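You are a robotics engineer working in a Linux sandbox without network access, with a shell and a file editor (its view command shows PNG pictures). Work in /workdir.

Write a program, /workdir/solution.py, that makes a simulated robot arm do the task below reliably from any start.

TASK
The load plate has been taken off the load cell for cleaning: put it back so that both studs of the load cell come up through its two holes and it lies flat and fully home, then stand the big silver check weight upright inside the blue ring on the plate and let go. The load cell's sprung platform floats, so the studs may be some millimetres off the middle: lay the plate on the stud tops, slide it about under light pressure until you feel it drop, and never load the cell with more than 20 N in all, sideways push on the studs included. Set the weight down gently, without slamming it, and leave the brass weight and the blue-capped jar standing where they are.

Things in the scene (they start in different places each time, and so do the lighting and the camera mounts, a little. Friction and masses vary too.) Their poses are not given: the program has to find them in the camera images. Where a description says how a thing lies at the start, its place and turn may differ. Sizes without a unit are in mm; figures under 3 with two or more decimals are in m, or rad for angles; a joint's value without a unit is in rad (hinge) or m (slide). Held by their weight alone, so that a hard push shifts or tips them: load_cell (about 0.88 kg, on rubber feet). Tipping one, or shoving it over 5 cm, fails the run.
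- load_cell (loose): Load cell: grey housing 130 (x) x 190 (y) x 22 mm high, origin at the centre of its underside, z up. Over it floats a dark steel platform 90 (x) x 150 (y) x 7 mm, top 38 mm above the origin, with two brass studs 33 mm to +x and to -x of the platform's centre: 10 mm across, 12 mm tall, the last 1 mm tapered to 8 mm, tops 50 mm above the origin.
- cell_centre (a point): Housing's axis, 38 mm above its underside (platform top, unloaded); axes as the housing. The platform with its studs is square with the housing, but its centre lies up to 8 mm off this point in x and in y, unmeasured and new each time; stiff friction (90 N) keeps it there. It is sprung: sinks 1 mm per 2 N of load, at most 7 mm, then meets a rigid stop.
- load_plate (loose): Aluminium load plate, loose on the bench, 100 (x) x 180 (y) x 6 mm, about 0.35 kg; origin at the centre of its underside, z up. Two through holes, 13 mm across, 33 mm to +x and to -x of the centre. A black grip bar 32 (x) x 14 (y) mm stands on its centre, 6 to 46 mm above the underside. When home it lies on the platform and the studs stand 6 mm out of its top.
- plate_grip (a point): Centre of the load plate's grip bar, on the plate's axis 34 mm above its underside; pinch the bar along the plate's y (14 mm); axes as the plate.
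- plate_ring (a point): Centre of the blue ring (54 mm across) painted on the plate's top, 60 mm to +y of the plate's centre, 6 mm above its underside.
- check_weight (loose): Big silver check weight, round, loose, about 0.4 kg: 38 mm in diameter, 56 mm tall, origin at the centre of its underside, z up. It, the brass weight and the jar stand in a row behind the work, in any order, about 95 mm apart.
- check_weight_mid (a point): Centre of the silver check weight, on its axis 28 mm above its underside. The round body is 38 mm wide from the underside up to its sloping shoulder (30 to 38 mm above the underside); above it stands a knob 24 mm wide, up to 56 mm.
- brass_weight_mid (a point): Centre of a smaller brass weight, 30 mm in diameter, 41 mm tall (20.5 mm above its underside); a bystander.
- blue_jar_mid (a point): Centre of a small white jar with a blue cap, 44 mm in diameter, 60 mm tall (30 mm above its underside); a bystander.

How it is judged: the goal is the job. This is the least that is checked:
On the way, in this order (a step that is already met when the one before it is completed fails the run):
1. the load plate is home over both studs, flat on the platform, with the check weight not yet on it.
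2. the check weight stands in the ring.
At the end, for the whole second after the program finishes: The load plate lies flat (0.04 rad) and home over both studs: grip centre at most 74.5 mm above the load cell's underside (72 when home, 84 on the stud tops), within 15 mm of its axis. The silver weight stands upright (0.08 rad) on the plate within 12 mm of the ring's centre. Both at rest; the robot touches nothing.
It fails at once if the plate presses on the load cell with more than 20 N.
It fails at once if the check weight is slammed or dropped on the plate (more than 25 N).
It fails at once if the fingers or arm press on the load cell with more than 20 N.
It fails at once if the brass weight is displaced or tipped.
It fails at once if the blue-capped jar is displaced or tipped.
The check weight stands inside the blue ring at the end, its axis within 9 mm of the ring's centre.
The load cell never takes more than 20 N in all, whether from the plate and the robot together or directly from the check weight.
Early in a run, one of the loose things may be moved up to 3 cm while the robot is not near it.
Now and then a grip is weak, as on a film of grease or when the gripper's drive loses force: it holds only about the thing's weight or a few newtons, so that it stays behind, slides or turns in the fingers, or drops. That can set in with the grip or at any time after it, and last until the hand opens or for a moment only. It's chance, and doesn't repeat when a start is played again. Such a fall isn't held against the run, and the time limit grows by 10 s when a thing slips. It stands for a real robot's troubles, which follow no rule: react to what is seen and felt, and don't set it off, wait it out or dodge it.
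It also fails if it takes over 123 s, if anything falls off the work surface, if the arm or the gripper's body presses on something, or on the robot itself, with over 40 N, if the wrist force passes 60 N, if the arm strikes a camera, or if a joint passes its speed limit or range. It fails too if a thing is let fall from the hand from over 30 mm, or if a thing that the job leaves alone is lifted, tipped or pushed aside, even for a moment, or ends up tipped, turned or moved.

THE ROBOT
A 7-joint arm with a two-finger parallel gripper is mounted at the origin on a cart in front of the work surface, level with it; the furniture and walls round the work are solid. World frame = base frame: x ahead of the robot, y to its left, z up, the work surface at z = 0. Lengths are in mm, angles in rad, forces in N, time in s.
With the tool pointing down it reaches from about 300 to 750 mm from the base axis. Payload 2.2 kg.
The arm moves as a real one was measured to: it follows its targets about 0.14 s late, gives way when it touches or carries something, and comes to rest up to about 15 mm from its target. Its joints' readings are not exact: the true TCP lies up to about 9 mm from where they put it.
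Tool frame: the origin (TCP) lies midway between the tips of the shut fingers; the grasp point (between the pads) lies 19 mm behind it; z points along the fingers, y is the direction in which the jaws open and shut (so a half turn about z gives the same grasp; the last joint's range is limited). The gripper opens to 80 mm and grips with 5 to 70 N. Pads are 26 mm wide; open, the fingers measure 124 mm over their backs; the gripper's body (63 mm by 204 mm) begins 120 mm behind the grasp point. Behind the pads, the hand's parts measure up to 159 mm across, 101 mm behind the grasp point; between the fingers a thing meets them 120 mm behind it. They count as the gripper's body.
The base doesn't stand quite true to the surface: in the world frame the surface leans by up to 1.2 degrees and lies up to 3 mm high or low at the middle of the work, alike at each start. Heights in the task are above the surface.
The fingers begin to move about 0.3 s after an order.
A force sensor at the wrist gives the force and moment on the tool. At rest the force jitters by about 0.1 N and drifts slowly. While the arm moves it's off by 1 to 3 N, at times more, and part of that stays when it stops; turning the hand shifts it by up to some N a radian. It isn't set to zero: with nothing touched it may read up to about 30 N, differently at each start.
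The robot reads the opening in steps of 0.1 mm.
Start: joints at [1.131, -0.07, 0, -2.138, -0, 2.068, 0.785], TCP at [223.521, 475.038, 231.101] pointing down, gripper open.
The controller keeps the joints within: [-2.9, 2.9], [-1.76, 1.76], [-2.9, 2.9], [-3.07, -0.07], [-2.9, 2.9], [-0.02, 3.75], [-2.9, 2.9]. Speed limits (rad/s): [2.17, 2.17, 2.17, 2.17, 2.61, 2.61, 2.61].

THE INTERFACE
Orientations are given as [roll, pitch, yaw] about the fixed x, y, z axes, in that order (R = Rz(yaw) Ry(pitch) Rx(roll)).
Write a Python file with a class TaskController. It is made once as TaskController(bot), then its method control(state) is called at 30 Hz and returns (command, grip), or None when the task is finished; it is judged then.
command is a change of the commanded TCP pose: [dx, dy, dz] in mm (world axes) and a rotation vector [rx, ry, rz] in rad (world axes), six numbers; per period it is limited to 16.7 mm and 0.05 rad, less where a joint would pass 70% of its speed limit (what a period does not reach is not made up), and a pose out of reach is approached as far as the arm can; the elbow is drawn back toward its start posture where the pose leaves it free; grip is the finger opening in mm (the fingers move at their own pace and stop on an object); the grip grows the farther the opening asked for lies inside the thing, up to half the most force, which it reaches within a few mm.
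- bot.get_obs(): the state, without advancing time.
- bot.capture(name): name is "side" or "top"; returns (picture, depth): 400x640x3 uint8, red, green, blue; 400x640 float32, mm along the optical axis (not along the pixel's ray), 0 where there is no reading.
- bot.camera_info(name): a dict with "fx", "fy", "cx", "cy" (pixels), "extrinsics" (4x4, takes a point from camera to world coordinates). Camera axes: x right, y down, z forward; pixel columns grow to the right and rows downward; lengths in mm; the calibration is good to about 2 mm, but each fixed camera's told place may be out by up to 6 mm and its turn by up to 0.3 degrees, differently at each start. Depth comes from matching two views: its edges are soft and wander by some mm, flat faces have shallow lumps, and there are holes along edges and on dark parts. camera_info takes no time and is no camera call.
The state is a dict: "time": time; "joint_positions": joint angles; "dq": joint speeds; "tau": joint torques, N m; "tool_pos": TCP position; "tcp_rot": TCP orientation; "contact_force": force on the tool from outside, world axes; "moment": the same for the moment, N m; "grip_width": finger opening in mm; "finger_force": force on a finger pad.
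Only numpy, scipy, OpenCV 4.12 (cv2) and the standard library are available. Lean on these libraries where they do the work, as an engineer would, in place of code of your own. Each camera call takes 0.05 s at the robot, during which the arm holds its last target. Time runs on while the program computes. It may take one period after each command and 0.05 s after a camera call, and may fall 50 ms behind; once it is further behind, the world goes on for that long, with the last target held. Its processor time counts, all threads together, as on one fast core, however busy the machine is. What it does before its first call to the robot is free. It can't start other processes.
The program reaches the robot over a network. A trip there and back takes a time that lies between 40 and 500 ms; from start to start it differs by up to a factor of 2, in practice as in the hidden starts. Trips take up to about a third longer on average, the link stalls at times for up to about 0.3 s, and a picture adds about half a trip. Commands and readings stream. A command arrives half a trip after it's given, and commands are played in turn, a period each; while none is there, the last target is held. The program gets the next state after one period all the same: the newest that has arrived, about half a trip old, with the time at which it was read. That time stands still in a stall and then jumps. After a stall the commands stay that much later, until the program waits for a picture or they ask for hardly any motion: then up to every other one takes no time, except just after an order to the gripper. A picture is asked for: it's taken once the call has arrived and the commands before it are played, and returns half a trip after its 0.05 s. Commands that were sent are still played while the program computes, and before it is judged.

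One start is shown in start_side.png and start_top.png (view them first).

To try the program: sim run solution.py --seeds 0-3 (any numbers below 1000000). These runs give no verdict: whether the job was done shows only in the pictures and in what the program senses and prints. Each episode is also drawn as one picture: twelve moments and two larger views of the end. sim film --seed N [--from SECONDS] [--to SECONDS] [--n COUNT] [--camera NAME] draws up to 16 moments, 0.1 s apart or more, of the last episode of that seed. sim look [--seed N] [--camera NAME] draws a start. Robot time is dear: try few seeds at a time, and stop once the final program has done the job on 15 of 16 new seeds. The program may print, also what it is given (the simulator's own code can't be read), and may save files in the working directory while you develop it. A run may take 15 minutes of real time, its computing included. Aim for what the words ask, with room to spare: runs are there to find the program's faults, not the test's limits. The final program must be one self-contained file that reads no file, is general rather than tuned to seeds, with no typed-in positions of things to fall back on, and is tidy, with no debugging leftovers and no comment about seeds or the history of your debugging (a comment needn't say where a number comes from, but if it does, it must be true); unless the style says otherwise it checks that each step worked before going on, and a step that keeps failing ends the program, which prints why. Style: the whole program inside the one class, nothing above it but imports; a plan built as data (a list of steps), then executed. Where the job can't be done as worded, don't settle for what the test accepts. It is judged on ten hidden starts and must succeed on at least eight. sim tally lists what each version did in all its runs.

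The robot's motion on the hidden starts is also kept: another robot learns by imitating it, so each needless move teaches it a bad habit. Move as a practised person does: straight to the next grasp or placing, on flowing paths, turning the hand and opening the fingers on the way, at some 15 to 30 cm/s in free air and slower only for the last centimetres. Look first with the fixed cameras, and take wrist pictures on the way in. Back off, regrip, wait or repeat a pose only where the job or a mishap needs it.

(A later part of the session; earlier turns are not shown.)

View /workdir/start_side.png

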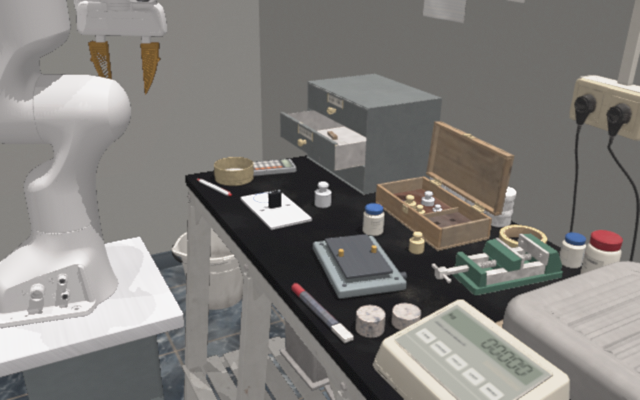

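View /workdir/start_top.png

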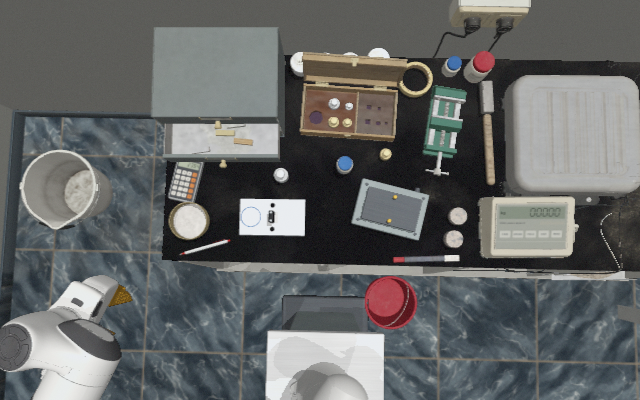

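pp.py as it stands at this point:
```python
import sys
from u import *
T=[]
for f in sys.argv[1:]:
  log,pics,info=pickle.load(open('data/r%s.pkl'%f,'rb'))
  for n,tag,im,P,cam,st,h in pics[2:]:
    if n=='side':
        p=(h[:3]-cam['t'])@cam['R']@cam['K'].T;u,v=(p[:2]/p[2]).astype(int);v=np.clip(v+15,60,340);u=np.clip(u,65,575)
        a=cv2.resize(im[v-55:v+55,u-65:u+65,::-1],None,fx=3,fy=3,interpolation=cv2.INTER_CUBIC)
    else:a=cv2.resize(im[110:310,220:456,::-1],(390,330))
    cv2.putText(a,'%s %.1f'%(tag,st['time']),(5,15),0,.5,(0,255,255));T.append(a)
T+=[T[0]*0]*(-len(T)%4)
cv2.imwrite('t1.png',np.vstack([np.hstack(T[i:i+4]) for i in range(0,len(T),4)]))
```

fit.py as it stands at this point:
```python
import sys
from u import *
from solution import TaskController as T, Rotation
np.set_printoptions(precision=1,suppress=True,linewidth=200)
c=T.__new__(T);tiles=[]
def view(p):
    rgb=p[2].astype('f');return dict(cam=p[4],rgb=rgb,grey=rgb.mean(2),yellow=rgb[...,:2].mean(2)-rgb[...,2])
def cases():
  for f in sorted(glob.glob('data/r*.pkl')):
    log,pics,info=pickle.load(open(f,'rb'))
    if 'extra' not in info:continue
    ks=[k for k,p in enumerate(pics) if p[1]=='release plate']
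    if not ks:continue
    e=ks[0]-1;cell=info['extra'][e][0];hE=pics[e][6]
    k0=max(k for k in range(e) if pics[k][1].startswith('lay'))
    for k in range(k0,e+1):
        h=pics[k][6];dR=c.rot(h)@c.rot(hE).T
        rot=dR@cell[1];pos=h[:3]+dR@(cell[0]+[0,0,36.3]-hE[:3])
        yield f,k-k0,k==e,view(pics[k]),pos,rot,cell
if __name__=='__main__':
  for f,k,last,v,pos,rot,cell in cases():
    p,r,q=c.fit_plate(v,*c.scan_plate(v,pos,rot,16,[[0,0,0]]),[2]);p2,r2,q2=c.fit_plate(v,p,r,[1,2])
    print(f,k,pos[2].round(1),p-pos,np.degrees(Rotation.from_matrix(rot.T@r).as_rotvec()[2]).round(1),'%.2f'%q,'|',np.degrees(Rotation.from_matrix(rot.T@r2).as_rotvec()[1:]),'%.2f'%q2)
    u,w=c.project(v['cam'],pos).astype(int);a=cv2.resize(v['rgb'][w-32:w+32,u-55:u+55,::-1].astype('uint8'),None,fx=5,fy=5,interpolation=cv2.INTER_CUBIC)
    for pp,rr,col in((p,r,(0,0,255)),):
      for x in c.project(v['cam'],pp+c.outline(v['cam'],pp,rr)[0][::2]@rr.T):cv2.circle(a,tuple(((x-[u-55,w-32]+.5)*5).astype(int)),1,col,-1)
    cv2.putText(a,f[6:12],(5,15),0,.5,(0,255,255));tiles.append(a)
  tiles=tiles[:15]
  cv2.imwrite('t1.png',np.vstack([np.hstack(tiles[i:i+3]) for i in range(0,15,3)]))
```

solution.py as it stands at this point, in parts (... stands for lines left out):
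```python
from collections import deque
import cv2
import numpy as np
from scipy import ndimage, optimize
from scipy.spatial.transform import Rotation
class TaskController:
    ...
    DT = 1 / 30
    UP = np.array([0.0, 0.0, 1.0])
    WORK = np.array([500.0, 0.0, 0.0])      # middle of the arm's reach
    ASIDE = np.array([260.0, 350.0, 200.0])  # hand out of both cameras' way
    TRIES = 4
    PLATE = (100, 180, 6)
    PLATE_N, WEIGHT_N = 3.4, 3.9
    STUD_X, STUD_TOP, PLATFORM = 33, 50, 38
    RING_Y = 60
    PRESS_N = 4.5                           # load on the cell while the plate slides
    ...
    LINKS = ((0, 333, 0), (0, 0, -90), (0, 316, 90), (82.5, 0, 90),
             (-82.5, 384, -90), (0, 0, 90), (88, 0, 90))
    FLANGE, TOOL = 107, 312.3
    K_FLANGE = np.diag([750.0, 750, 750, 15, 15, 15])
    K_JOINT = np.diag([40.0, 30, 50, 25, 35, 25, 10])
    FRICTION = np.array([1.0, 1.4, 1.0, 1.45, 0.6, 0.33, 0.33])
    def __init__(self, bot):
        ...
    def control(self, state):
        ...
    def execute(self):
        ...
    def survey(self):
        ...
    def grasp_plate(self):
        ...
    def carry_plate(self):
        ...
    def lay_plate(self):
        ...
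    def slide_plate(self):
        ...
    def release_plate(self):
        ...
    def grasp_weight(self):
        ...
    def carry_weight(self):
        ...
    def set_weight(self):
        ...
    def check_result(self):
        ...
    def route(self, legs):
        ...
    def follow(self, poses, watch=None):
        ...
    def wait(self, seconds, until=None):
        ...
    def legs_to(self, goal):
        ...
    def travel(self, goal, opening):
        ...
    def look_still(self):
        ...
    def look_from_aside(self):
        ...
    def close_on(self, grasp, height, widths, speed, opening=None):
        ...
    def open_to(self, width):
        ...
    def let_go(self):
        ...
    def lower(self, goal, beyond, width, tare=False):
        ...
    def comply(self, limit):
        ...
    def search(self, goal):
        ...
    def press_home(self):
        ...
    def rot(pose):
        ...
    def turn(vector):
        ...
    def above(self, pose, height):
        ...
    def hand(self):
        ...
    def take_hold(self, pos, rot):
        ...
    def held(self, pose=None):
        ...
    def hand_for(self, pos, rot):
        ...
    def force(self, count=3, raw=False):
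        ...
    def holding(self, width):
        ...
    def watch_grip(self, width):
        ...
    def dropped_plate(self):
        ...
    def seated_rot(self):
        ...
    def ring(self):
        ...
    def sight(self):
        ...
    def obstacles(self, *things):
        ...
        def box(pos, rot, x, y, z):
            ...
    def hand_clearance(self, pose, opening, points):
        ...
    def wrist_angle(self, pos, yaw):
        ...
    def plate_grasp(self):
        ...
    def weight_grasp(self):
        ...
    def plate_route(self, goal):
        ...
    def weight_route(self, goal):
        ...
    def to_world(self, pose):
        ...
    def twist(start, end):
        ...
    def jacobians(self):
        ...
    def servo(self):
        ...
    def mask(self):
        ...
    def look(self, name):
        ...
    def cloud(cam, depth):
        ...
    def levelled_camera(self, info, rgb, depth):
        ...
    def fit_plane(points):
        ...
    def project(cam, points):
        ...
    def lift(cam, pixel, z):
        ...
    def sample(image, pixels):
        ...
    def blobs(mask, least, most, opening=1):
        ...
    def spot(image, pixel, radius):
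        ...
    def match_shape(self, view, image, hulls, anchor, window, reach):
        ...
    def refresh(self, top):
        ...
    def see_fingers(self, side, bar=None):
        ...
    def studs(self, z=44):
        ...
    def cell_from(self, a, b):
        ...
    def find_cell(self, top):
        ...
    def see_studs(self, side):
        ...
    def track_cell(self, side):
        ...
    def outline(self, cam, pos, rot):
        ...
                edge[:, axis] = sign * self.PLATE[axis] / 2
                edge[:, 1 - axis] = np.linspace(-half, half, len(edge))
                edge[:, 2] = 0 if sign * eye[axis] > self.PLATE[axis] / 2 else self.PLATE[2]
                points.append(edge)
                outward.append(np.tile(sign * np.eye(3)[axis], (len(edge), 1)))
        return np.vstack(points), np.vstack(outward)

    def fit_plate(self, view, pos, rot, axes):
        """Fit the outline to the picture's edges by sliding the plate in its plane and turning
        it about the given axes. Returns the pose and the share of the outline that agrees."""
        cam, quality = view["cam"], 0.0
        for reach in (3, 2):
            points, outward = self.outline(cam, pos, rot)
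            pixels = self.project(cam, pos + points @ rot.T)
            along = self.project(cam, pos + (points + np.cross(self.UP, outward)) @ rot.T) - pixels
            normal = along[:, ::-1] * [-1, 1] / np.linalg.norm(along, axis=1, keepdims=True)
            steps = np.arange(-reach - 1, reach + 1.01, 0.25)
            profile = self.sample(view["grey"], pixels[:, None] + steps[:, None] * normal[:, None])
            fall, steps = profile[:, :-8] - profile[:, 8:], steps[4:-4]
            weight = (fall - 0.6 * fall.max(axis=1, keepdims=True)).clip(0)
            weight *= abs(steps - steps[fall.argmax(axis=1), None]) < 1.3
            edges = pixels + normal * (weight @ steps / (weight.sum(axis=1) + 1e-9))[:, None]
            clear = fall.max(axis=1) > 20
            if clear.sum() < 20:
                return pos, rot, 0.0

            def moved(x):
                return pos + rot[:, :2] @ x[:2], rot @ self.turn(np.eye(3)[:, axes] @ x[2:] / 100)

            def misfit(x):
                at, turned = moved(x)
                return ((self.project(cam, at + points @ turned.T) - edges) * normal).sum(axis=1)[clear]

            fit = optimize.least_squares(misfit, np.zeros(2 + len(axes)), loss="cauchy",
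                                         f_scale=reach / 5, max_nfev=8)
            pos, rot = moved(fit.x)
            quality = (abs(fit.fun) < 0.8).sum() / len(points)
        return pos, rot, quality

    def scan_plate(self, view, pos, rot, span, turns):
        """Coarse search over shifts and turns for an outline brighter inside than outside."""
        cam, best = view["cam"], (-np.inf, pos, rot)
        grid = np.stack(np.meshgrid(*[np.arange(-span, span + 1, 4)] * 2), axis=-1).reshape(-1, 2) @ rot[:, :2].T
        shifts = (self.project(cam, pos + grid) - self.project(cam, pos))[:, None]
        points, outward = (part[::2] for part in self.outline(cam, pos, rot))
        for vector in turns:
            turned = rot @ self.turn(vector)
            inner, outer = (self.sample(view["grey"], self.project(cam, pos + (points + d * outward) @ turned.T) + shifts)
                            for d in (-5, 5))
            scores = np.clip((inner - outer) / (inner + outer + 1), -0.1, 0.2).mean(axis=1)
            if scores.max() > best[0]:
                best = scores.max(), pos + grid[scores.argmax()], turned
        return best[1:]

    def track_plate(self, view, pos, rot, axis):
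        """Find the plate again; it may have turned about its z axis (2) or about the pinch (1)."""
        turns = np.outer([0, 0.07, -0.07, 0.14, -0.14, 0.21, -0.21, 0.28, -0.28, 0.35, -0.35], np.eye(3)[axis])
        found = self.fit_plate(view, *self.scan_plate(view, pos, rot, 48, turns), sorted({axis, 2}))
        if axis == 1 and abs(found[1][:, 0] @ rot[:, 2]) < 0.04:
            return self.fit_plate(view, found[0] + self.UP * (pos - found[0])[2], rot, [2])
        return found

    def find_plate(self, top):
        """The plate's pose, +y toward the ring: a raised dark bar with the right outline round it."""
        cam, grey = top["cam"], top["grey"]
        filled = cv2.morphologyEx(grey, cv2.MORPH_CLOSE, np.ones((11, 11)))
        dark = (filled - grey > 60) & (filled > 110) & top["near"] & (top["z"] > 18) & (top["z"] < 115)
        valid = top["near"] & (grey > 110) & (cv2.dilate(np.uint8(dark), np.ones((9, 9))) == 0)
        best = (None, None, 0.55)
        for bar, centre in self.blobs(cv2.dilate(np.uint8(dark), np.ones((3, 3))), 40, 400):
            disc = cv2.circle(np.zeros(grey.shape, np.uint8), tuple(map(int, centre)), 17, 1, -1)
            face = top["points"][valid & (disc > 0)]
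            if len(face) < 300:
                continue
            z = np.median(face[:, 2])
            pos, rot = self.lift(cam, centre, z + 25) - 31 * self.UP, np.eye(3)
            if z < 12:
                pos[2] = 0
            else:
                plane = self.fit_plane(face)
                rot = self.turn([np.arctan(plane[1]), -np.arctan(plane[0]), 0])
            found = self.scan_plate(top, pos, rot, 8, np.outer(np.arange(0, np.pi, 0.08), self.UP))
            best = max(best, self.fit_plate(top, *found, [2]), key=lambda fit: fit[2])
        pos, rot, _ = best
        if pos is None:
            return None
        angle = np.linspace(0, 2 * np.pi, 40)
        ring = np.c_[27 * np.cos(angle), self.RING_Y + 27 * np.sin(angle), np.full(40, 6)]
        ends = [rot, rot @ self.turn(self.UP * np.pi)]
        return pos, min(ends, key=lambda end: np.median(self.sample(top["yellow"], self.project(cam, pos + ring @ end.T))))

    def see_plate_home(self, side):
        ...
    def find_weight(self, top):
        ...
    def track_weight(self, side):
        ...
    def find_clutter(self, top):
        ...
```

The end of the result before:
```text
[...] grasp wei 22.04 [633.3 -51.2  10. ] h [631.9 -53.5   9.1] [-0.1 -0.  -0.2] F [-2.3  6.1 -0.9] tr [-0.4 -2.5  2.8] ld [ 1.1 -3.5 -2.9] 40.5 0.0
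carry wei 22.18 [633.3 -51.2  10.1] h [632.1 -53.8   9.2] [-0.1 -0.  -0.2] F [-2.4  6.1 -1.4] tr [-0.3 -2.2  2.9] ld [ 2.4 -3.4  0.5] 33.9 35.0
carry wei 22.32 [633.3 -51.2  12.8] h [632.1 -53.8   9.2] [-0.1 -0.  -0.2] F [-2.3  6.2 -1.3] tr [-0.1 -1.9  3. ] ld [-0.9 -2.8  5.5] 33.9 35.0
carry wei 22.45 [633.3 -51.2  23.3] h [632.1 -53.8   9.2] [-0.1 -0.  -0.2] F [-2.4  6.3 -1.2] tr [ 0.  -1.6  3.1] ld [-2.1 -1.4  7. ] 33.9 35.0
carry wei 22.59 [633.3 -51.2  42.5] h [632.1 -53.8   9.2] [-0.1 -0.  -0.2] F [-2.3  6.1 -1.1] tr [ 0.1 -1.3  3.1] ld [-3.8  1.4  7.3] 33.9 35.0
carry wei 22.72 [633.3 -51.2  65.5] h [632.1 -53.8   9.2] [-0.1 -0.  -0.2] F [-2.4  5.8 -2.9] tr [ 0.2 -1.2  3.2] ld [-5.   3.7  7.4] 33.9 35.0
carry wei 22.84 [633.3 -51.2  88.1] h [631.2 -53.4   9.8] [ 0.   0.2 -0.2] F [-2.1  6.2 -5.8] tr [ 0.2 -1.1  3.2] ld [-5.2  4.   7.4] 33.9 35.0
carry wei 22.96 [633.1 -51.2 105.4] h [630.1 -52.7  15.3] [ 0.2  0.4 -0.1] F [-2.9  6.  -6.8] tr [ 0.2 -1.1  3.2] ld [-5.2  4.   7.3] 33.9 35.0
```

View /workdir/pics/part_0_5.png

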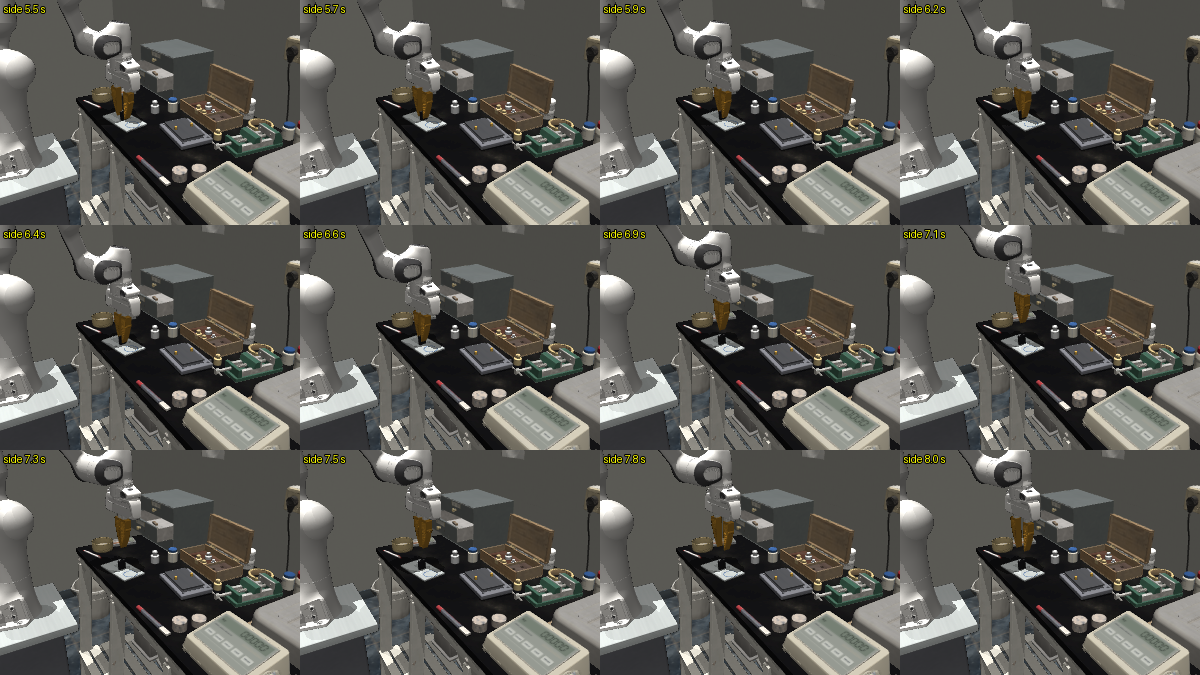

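```bash
cd /workdir; cat > ed.py <<'E'
class Ed:
    def __init__(s,f):s.f=f;s.s=open(f).read()
    def rep(s,a,b):
        assert a in s.s,a
        s.s=s.s.replace(a,b)
    def cut(s,a,b,new=''):
        i=s.s.index(a);j=s.s.index(b,i);s.s=s.s[:i]+new+s.s[j:]
    def save(s):open(s.f,'w').write(s.s)
E
python3 - <<'E'
from ed import Ed
e=Ed('solution.py')
e.cut('            profile = self.sample(view["grey"]','            if clear.sum() < 20','''            across = pixels[:, None] + steps[:, None] * normal[:, None]
            profile = self.sample(view["grey"], across)
            fall, steps = profile[:, :-8] - profile[:, 8:], steps[4:-4]
            # The largest ratio picks the outer edge rather than a shadow or the plate's own arris.
            ratio = (profile[:, :-8] + 5) / (profile[:, 8:] + 5)
            weight = fall.clip(0) ** 2 * (abs(steps - steps[ratio.argmax(axis=1), None]) < 1.3)
            edges = pixels + normal * (weight @ steps / (weight.sum(axis=1) + 1e-9))[:, None]
            beyond = profile[np.arange(len(profile)), ratio.argmax(axis=1) + 8]
            clear = (ratio.max(axis=1) > 1.25) & (beyond < 125) & (self.sample(view["yellow"], across).max(axis=1) < 25)
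''')
e.rep('for reach in (3, 2):','for reach in (3, 2, 2):')
e.save()
E
sed -i 's/p,r,q=c.fit_plate(v,\*c.scan_plate(v,pos,rot,16,\[\[0,0,0\]\]),\[2\])/p,r,q=c.fit_plate(v,*c.scan_plate(v,pos,rot,16,[[0,0,0]]),[])/' fit.py; python3 fit.py
```

```text
data/r388255.pkl 0 94.8 [-1.1 -2.2  0. ] 0.0 0.62 | [-1.1 -0.3] 0.65
data/r388255.pkl 1 47.8 [-0.9  0.4  0. ] 0.0 0.77 | [-0.7 -0. ] 0.74
data/r388255.pkl 2 36.3 [0.2 1.4 0. ] 0.0 0.56 | [1.2 0.2] 0.52
data/r390128.pkl 0 91.8 [ 1.4 -2.1 -0. ] 0.0 0.84 | [-1.5 -0.5] 0.82
data/r390128.pkl 1 47.6 [ 1.   1.2 -0. ] 0.0 0.77 | [-0.4  0.5] 0.77
data/r390128.pkl 2 36.3 [0.9 0.6 0. ] 0.0 0.77 | [0.1 0.5] 0.78
data/r404054.pkl 0 91.1 [-0.7  0.2  0. ] 0.0 0.58 | [-1.7 -1. ] 0.60
data/r404054.pkl 1 48.0 [ 0.8 -1.6  0. ] 0.0 0.66 | [-0.8 -0.5] 0.66
data/r404054.pkl 2 36.3 [ 0.8 -0.6  0. ] 0.0 0.74 | [-0.2 -0.1] 0.73
data/r404247.pkl 0 94.9 [-1.  -6.2 -0. ] 0.0 0.91 | [-0.6  0.1] 0.91
data/r404247.pkl 1 47.8 [ 0.7 -1.2  0. ] 0.0 0.89 | [-0.   0.1] 0.89
data/r404247.pkl 2 36.3 [ 0.8 -1.2  0. ] 0.0 0.89 | [ 0.1 -0.1] 0.89
data/r405397.pkl 0 93.4 [-0.7  0.6  0. ] 0.0 0.62 | [-0.7 -0.3] 0.64
data/r405397.pkl 1 47.2 [-0.9 -2.4  0. ] 0.0 0.56 | [0.1 0.9] 0.63
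data/r405397.pkl 2 36.3 [-0.1 -1.1  0. ] 0.0 0.65 | [1.2 2.1] 0.73
data/r405413.pkl 0 95.5 [-1.2 -4.4  0.1] 0.0 0.54 | [-0.7 -0.9] 0.59
data/r405413.pkl 1 47.5 [-0.8  3.3 -0. ] 0.0 0.60 | [-0.6  0.1] 0.62
data/r405413.pkl 2 36.3 [-0.7  2.8  0. ] 0.0 0.57 | [-0.8 -0. ] 0.59
data/r406268.pkl 0 89.4 [ 1.6  3.4 -0.2] 0.0 0.36 | [-5.2 -1.5] 0.55
data/r406268.pkl 1 45.6 [ 3.6  5.2 -0.1] 0.0 0.51 | [-3.  -1.1] 0.77
data/r406268.pkl 2 36.3 [3.2 3.6 0. ] 0.0 0.60 | [-2.7 -0.8] 0.76
```

```bash
cd /workdir; cat > fit2.py <<'E'
from fit import *
import glob
for f in sorted(glob.glob('data/r*.pkl')):
    log,pics,info=pickle.load(open(f,'rb'))
    if 'extra' not in info:continue
    for p,x in zip(pics,info['extra']):
        if p[1].startswith('lay'):
            v=view(p);c.hold=x[2];pos,rot=c.held(p[6]);a=c.fit_plate(v,*c.scan_plate(v,pos,rot,48,[[0,0,0]]),[])
            b=c.fit_plate(v,*c.scan_plate(v,pos,rot,48,np.outer(np.arange(-.35,.36,.07),[0,1,0])),[1])
            print(f,a[0]-pos,'%.2f %.2f'%(a[2],b[2]),b[0]-pos,np.degrees(Rotation.from_matrix(rot.T@b[1]).as_rotvec()))
E
python3 fit2.py; python3 pp.py 406268 405413
```

View /workdir/t1.png

```text
data/r388255.pkl [-4.7 12.7  0.1] 0.71 0.69 [-4.5 13.1  0.1] [-0.   0.7 -0. ]
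data/r388255.pkl [-3.2 -4.2  0. ] 0.60 0.62 [-2.8 -3.9  0. ] [-0.   0.9  0. ]
data/r390128.pkl [1.2 9.7 0. ] 0.66 0.60 [ 1.   9.1 -0. ] [-0.  -1.1  0. ]
data/r404054.pkl [ 0.5  5.1 -0.1] 0.64 0.64 [0.9 4.7 0.1] [ 0.  -0.7  0. ]
data/r404247.pkl [0.2 3.2 0. ] 0.91 0.91 [0.3 3.3 0. ] [-0.   0.4  0. ]
data/r405397.pkl [ 4.5  9.9 -0.1] 0.65 0.65 [ 4.7  9.7 -0.1] [-0.   0.4  0. ]
data/r405413.pkl [13.4  8.9 -0.2] 0.63 0.61 [13.2  8.7 -0.2] [ 0.  -0.4 -0. ]
data/r405413.pkl [0.  0.6 0. ] 0.69 0.72 [0.1 0.8 0. ] [-0.   0.1  0. ]
data/r405413.pkl [0.2 2.3 0. ] 0.65 0.64 [0.3 2.3 0. ] [-0.   0.1 -0. ]
data/r405413.pkl [-0.6  1.9  0. ] 0.69 0.70 [-0.4  1.8  0. ] [ 0.   0.3 -0. ]
data/r406268.pkl [-0.5 -0.3  0. ] 0.56 0.60 [-0.7 -0.6  0. ] [-0.  1. -0.]
```

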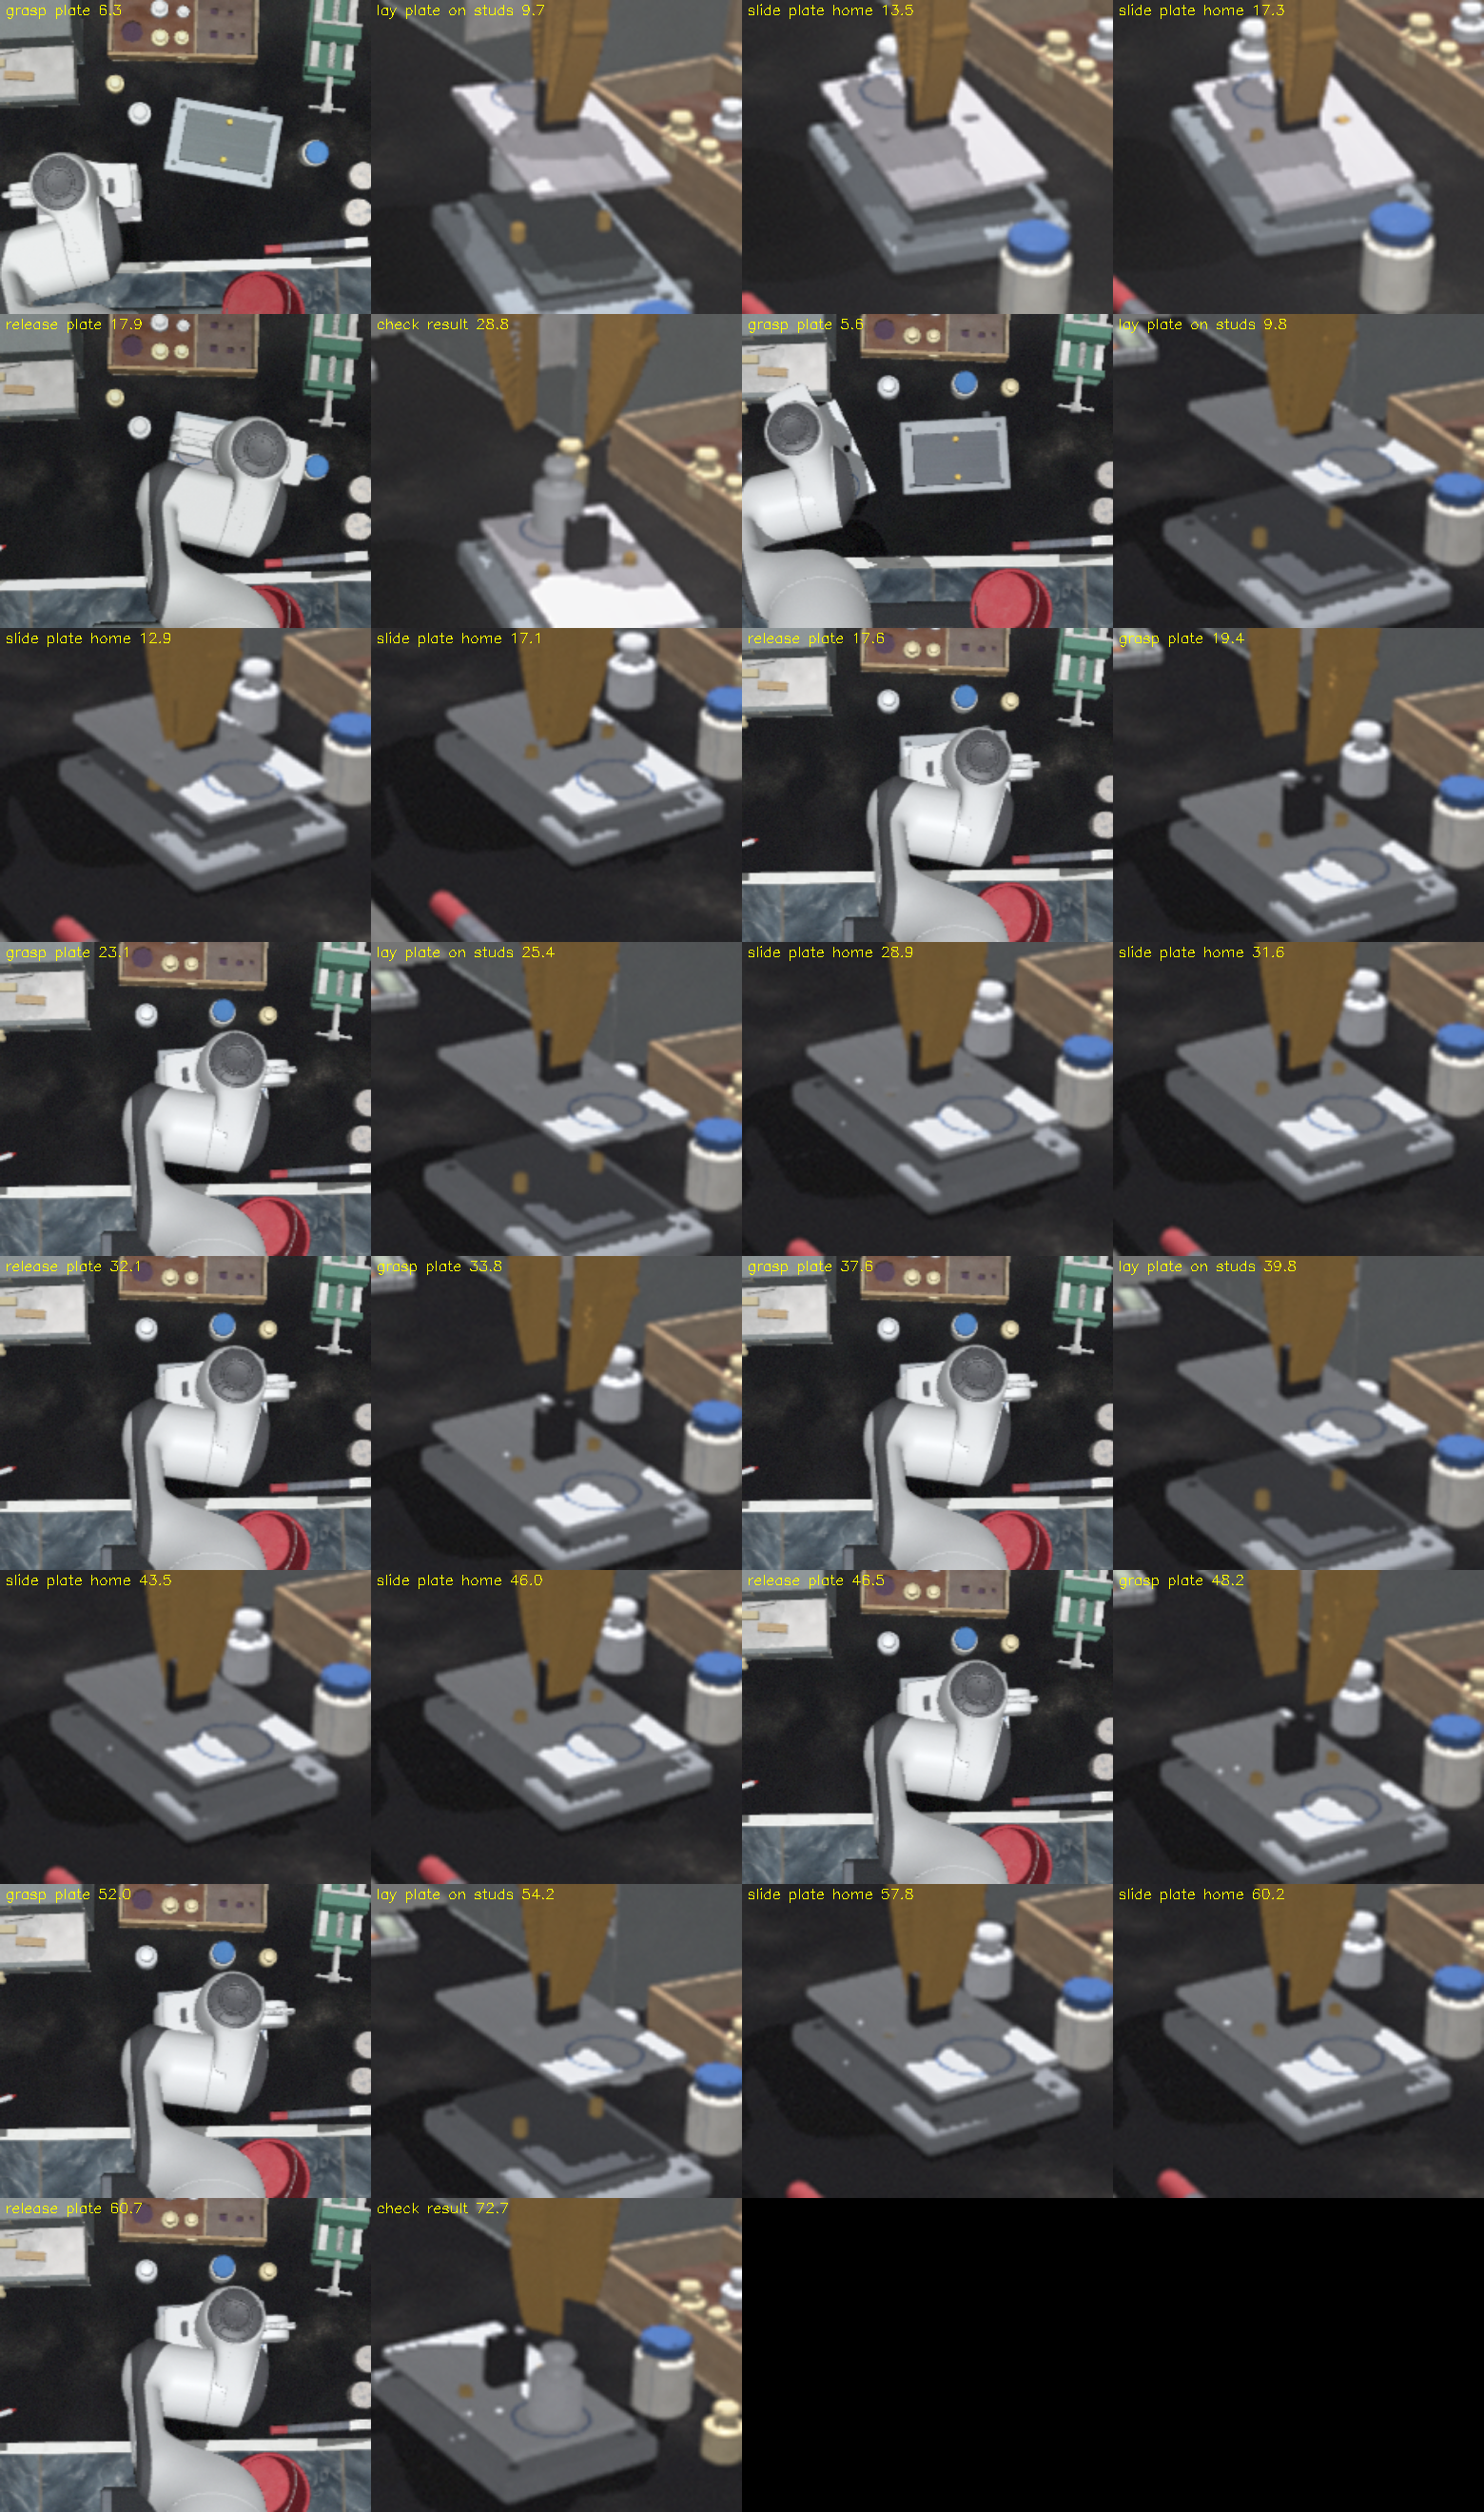

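```bash
cd /workdir; python3 - <<'E'
from ed import Ed
e=Ed('solution.py')
e.cut('    def fit_plate(','    def scan_plate','''    def circle(self):
        """Points on the painted ring and their outward directions, in the plate's frame."""
        angle = np.linspace(0, 2 * np.pi, 60, endpoint=False)
        outward = np.c_[np.cos(angle), np.sin(angle), np.zeros_like(angle)]
        return [0, self.RING_Y, self.PLATE[2]] + 26.5 * outward, outward

    def trace(self, view, pos, rot, curve, reach, painted):
        """Where the picture has an edge, or a blue line, across each point of a curve on the
        plate. Returns the points for which it is clear, their pixels and the normals there."""
        points, outward = curve
        pixels = self.project(view["cam"], pos + points @ rot.T)
        along = self.project(view["cam"], pos + (points + np.cross(self.UP, outward)) @ rot.T) - pixels
        normal = along[:, ::-1] * [-1, 1] / np.linalg.norm(along, axis=1, keepdims=True)
        steps = np.arange(-reach - 1, reach + 1.01, 0.25)
        across = pixels[:, None] + steps[:, None] * normal[:, None]
        grey, yellow = self.sample(view["grey"], across), self.sample(view["yellow"], across)
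        if painted:
            signal = np.median(yellow, axis=1, keepdims=True) - yellow[:, 4:-4]
            best = signal.argmax(axis=1)
            clear = (signal.max(axis=1) > 8) & (grey.min(axis=1) > 60)
        else:
            # The largest ratio picks the plate's outer edge rather than a shadow on it.
            signal, ratio = grey[:, :-8] - grey[:, 8:], (grey[:, :-8] + 5) / (grey[:, 8:] + 5)
            best = ratio.argmax(axis=1)
            clear = (ratio.max(axis=1) > 1.25) & (grey[np.arange(len(grey)), best + 8] < 125)
        clear &= yellow.max(axis=1) < 25
        steps = steps[4:-4]
        weight = signal.clip(0) ** 2 * (abs(steps - steps[best, None]) < 1.3)
        pixels = pixels + normal * (weight @ steps / (weight.sum(axis=1) + 1e-9))[:, None]
        return points[clear], pixels[clear], normal[clear]

    def fit_plate(self, view, pos, rot, axes):
        """Fit outline and ring to the picture by sliding the plate in its plane and turning it
        about the given axes. Returns the pose and the share of the outline that agrees."""
        cam, quality = view["cam"], 0.0
        for reach in (3, 2, 2):
            outline = self.outline(cam, pos, rot)
            edge = self.trace(view, pos, rot, outline, reach, painted=False)
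            ring = self.trace(view, pos, rot, self.circle(), reach, painted=True)
            if len(edge[0]) < 20:
                return pos, rot, 0.0
            points, pixels, normal = map(np.vstack, zip(edge, ring, ring))

            def moved(x):
                return pos + rot[:, :2] @ x[:2], rot @ self.turn(np.eye(3)[:, axes] @ x[2:] / 100)

            def misfit(x):
                at, turned = moved(x)
                return ((self.project(cam, at + points @ turned.T) - pixels) * normal).sum(axis=1)

            fit = optimize.least_squares(misfit, np.zeros(2 + len(axes)), loss="cauchy",
                                         f_scale=reach / 5, max_nfev=8)
            pos, rot = moved(fit.x)
            quality = (abs(fit.fun[:len(edge[0])]) < 0.9).sum() / len(outline[0])
        return pos, rot, quality

''')
e.cut('        found = self.fit_plate(view, *self.scan_plate(view, pos, rot, 48','    def find_plate','''        found = self.fit_plate(view, *self.scan_plate(view, pos, rot, 48, turns), [axis])
        if axis == 1 and abs(found[1][:, 0] @ rot[:, 2]) < 0.045:
            return self.fit_plate(view, found[0] + self.UP * (pos - found[0])[2], rot, [])
        return found

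''')
e.cut('        angle = np.linspace(0, 2 * np.pi, 40)','        ends =','        ring = self.circle()[0]\n')
e.save()
E
python3 fit.py; python3 fit2.py
```

```text
data/r388255.pkl 0 94.8 [-1.2 -2.2  0. ] 0.0 0.66 | [-1.1 -0.3] 0.70
data/r388255.pkl 1 47.8 [-0.9  0.4  0. ] 0.0 0.81 | [-0.7 -0. ] 0.80
data/r388255.pkl 2 36.3 [0.2 1.4 0. ] 0.0 0.56 | [1.2 0.2] 0.52
data/r390128.pkl 0 91.8 [ 1.  -0.8 -0. ] 0.0 0.87 | [-1.7 -0. ] 0.82
data/r390128.pkl 1 47.6 [ 0.7  1.6 -0. ] 0.0 0.80 | [-0.4  0.9] 0.79
data/r390128.pkl 2 36.3 [0.7 1.1 0. ] 0.0 0.80 | [0.1 1.1] 0.80
data/r404054.pkl 0 91.1 [ 1.  -1.7  0. ] 0.0 0.55 | [-1.8 -1.1] 0.59
data/r404054.pkl 1 48.0 [ 0.9  0.5 -0. ] 0.0 0.77 | [-0.9 -0.7] 0.73
data/r404054.pkl 2 36.3 [ 0.7 -1.1  0. ] 0.0 0.74 | [-0.1  0.2] 0.74
data/r404247.pkl 0 94.9 [-1.  -6.2 -0. ] 0.0 0.91 | [-0.6  0.1] 0.91
data/r404247.pkl 1 47.8 [ 0.7 -1.2  0. ] 0.0 0.90 | [-0.   0.1] 0.90
data/r404247.pkl 2 36.3 [ 0.8 -1.2  0. ] 0.0 0.89 | [ 0.1 -0.1] 0.89
data/r405397.pkl 0 93.4 [-0.7  0.6  0. ] 0.0 0.62 | [-0.7 -0.3] 0.64
data/r405397.pkl 1 47.2 [-0.9 -2.4  0. ] 0.0 0.60 | [-0.   0.7] 0.65
data/r405397.pkl 2 36.3 [-0.1 -1.2  0. ] 0.0 0.65 | [1.3 2.1] 0.73
data/r405413.pkl 0 95.5 [-1.2 -4.4  0.1] 0.0 0.56 | [-0.7 -0.9] 0.60
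data/r405413.pkl 1 47.5 [-0.8  3.3 -0. ] 0.0 0.60 | [-0.6  0.1] 0.64
data/r405413.pkl 2 36.3 [-0.7  2.8  0. ] 0.0 0.57 | [-0.8 -0. ] 0.59
data/r406268.pkl 0 89.4 [ 2.8  3.5 -0.3] 0.0 0.35 | [-5.  -1.2] 0.45
data/r406268.pkl 1 45.6 [ 3.2  7.  -0.1] 0.0 0.57 | [-3.  -0.5] 0.67
data/r406268.pkl 2 36.3 [2.6 4.5 0. ] 0.0 0.60 | [-3.2 -0.2] 0.76
data/r388255.pkl [-4.3 13.2  0.1] 0.72 0.72 [-4.3 13.3  0.1] [-0.   0.4 -0. ]
data/r388255.pkl [-3.6 -2.1  0. ] 0.60 0.60 [-3.4 -2.1  0. ] [-0.   0.5 -0. ]
data/r390128.pkl [0.3 9.5 0. ] 0.65 0.63 [ 0.2  9.8 -0.1] [-0.  -1.6 -0. ]
data/r404054.pkl [ 1.2  4.  -0.1] 0.71 0.69 [1.4 3.9 0.1] [-0.  -0.8  0. ]
data/r404247.pkl [0.3 3.7 0. ] 0.91 0.91 [0.3 3.7 0. ] [-0.   0.3 -0. ]
data/r405397.pkl [ 4.   4.7 -0. ] 0.56 0.57 [ 4.   4.7 -0. ] [0.  0.2 0. ]
data/r405413.pkl [12.9  9.7 -0.2] 0.68 0.69 [12.8  9.6 -0.2] [-0.  -0.4 -0. ]
data/r405413.pkl [ 0.4  0.2 -0. ] 0.72 0.73 [ 0.5  0.3 -0. ] [ 0.   0.2 -0. ]
data/r405413.pkl [0.6 1.3 0. ] 0.66 0.66 [0.7 1.4 0. ] [-0.   0.2 -0. ]
data/r405413.pkl [0.1 1.6 0. ] 0.71 0.70 [0.3 1.7 0. ] [-0.   0.5  0. ]
data/r406268.pkl [-0.6 -0.7  0. ] 0.58 0.62 [-0.8 -1.   0.1] [-0.  1. -0.]
```

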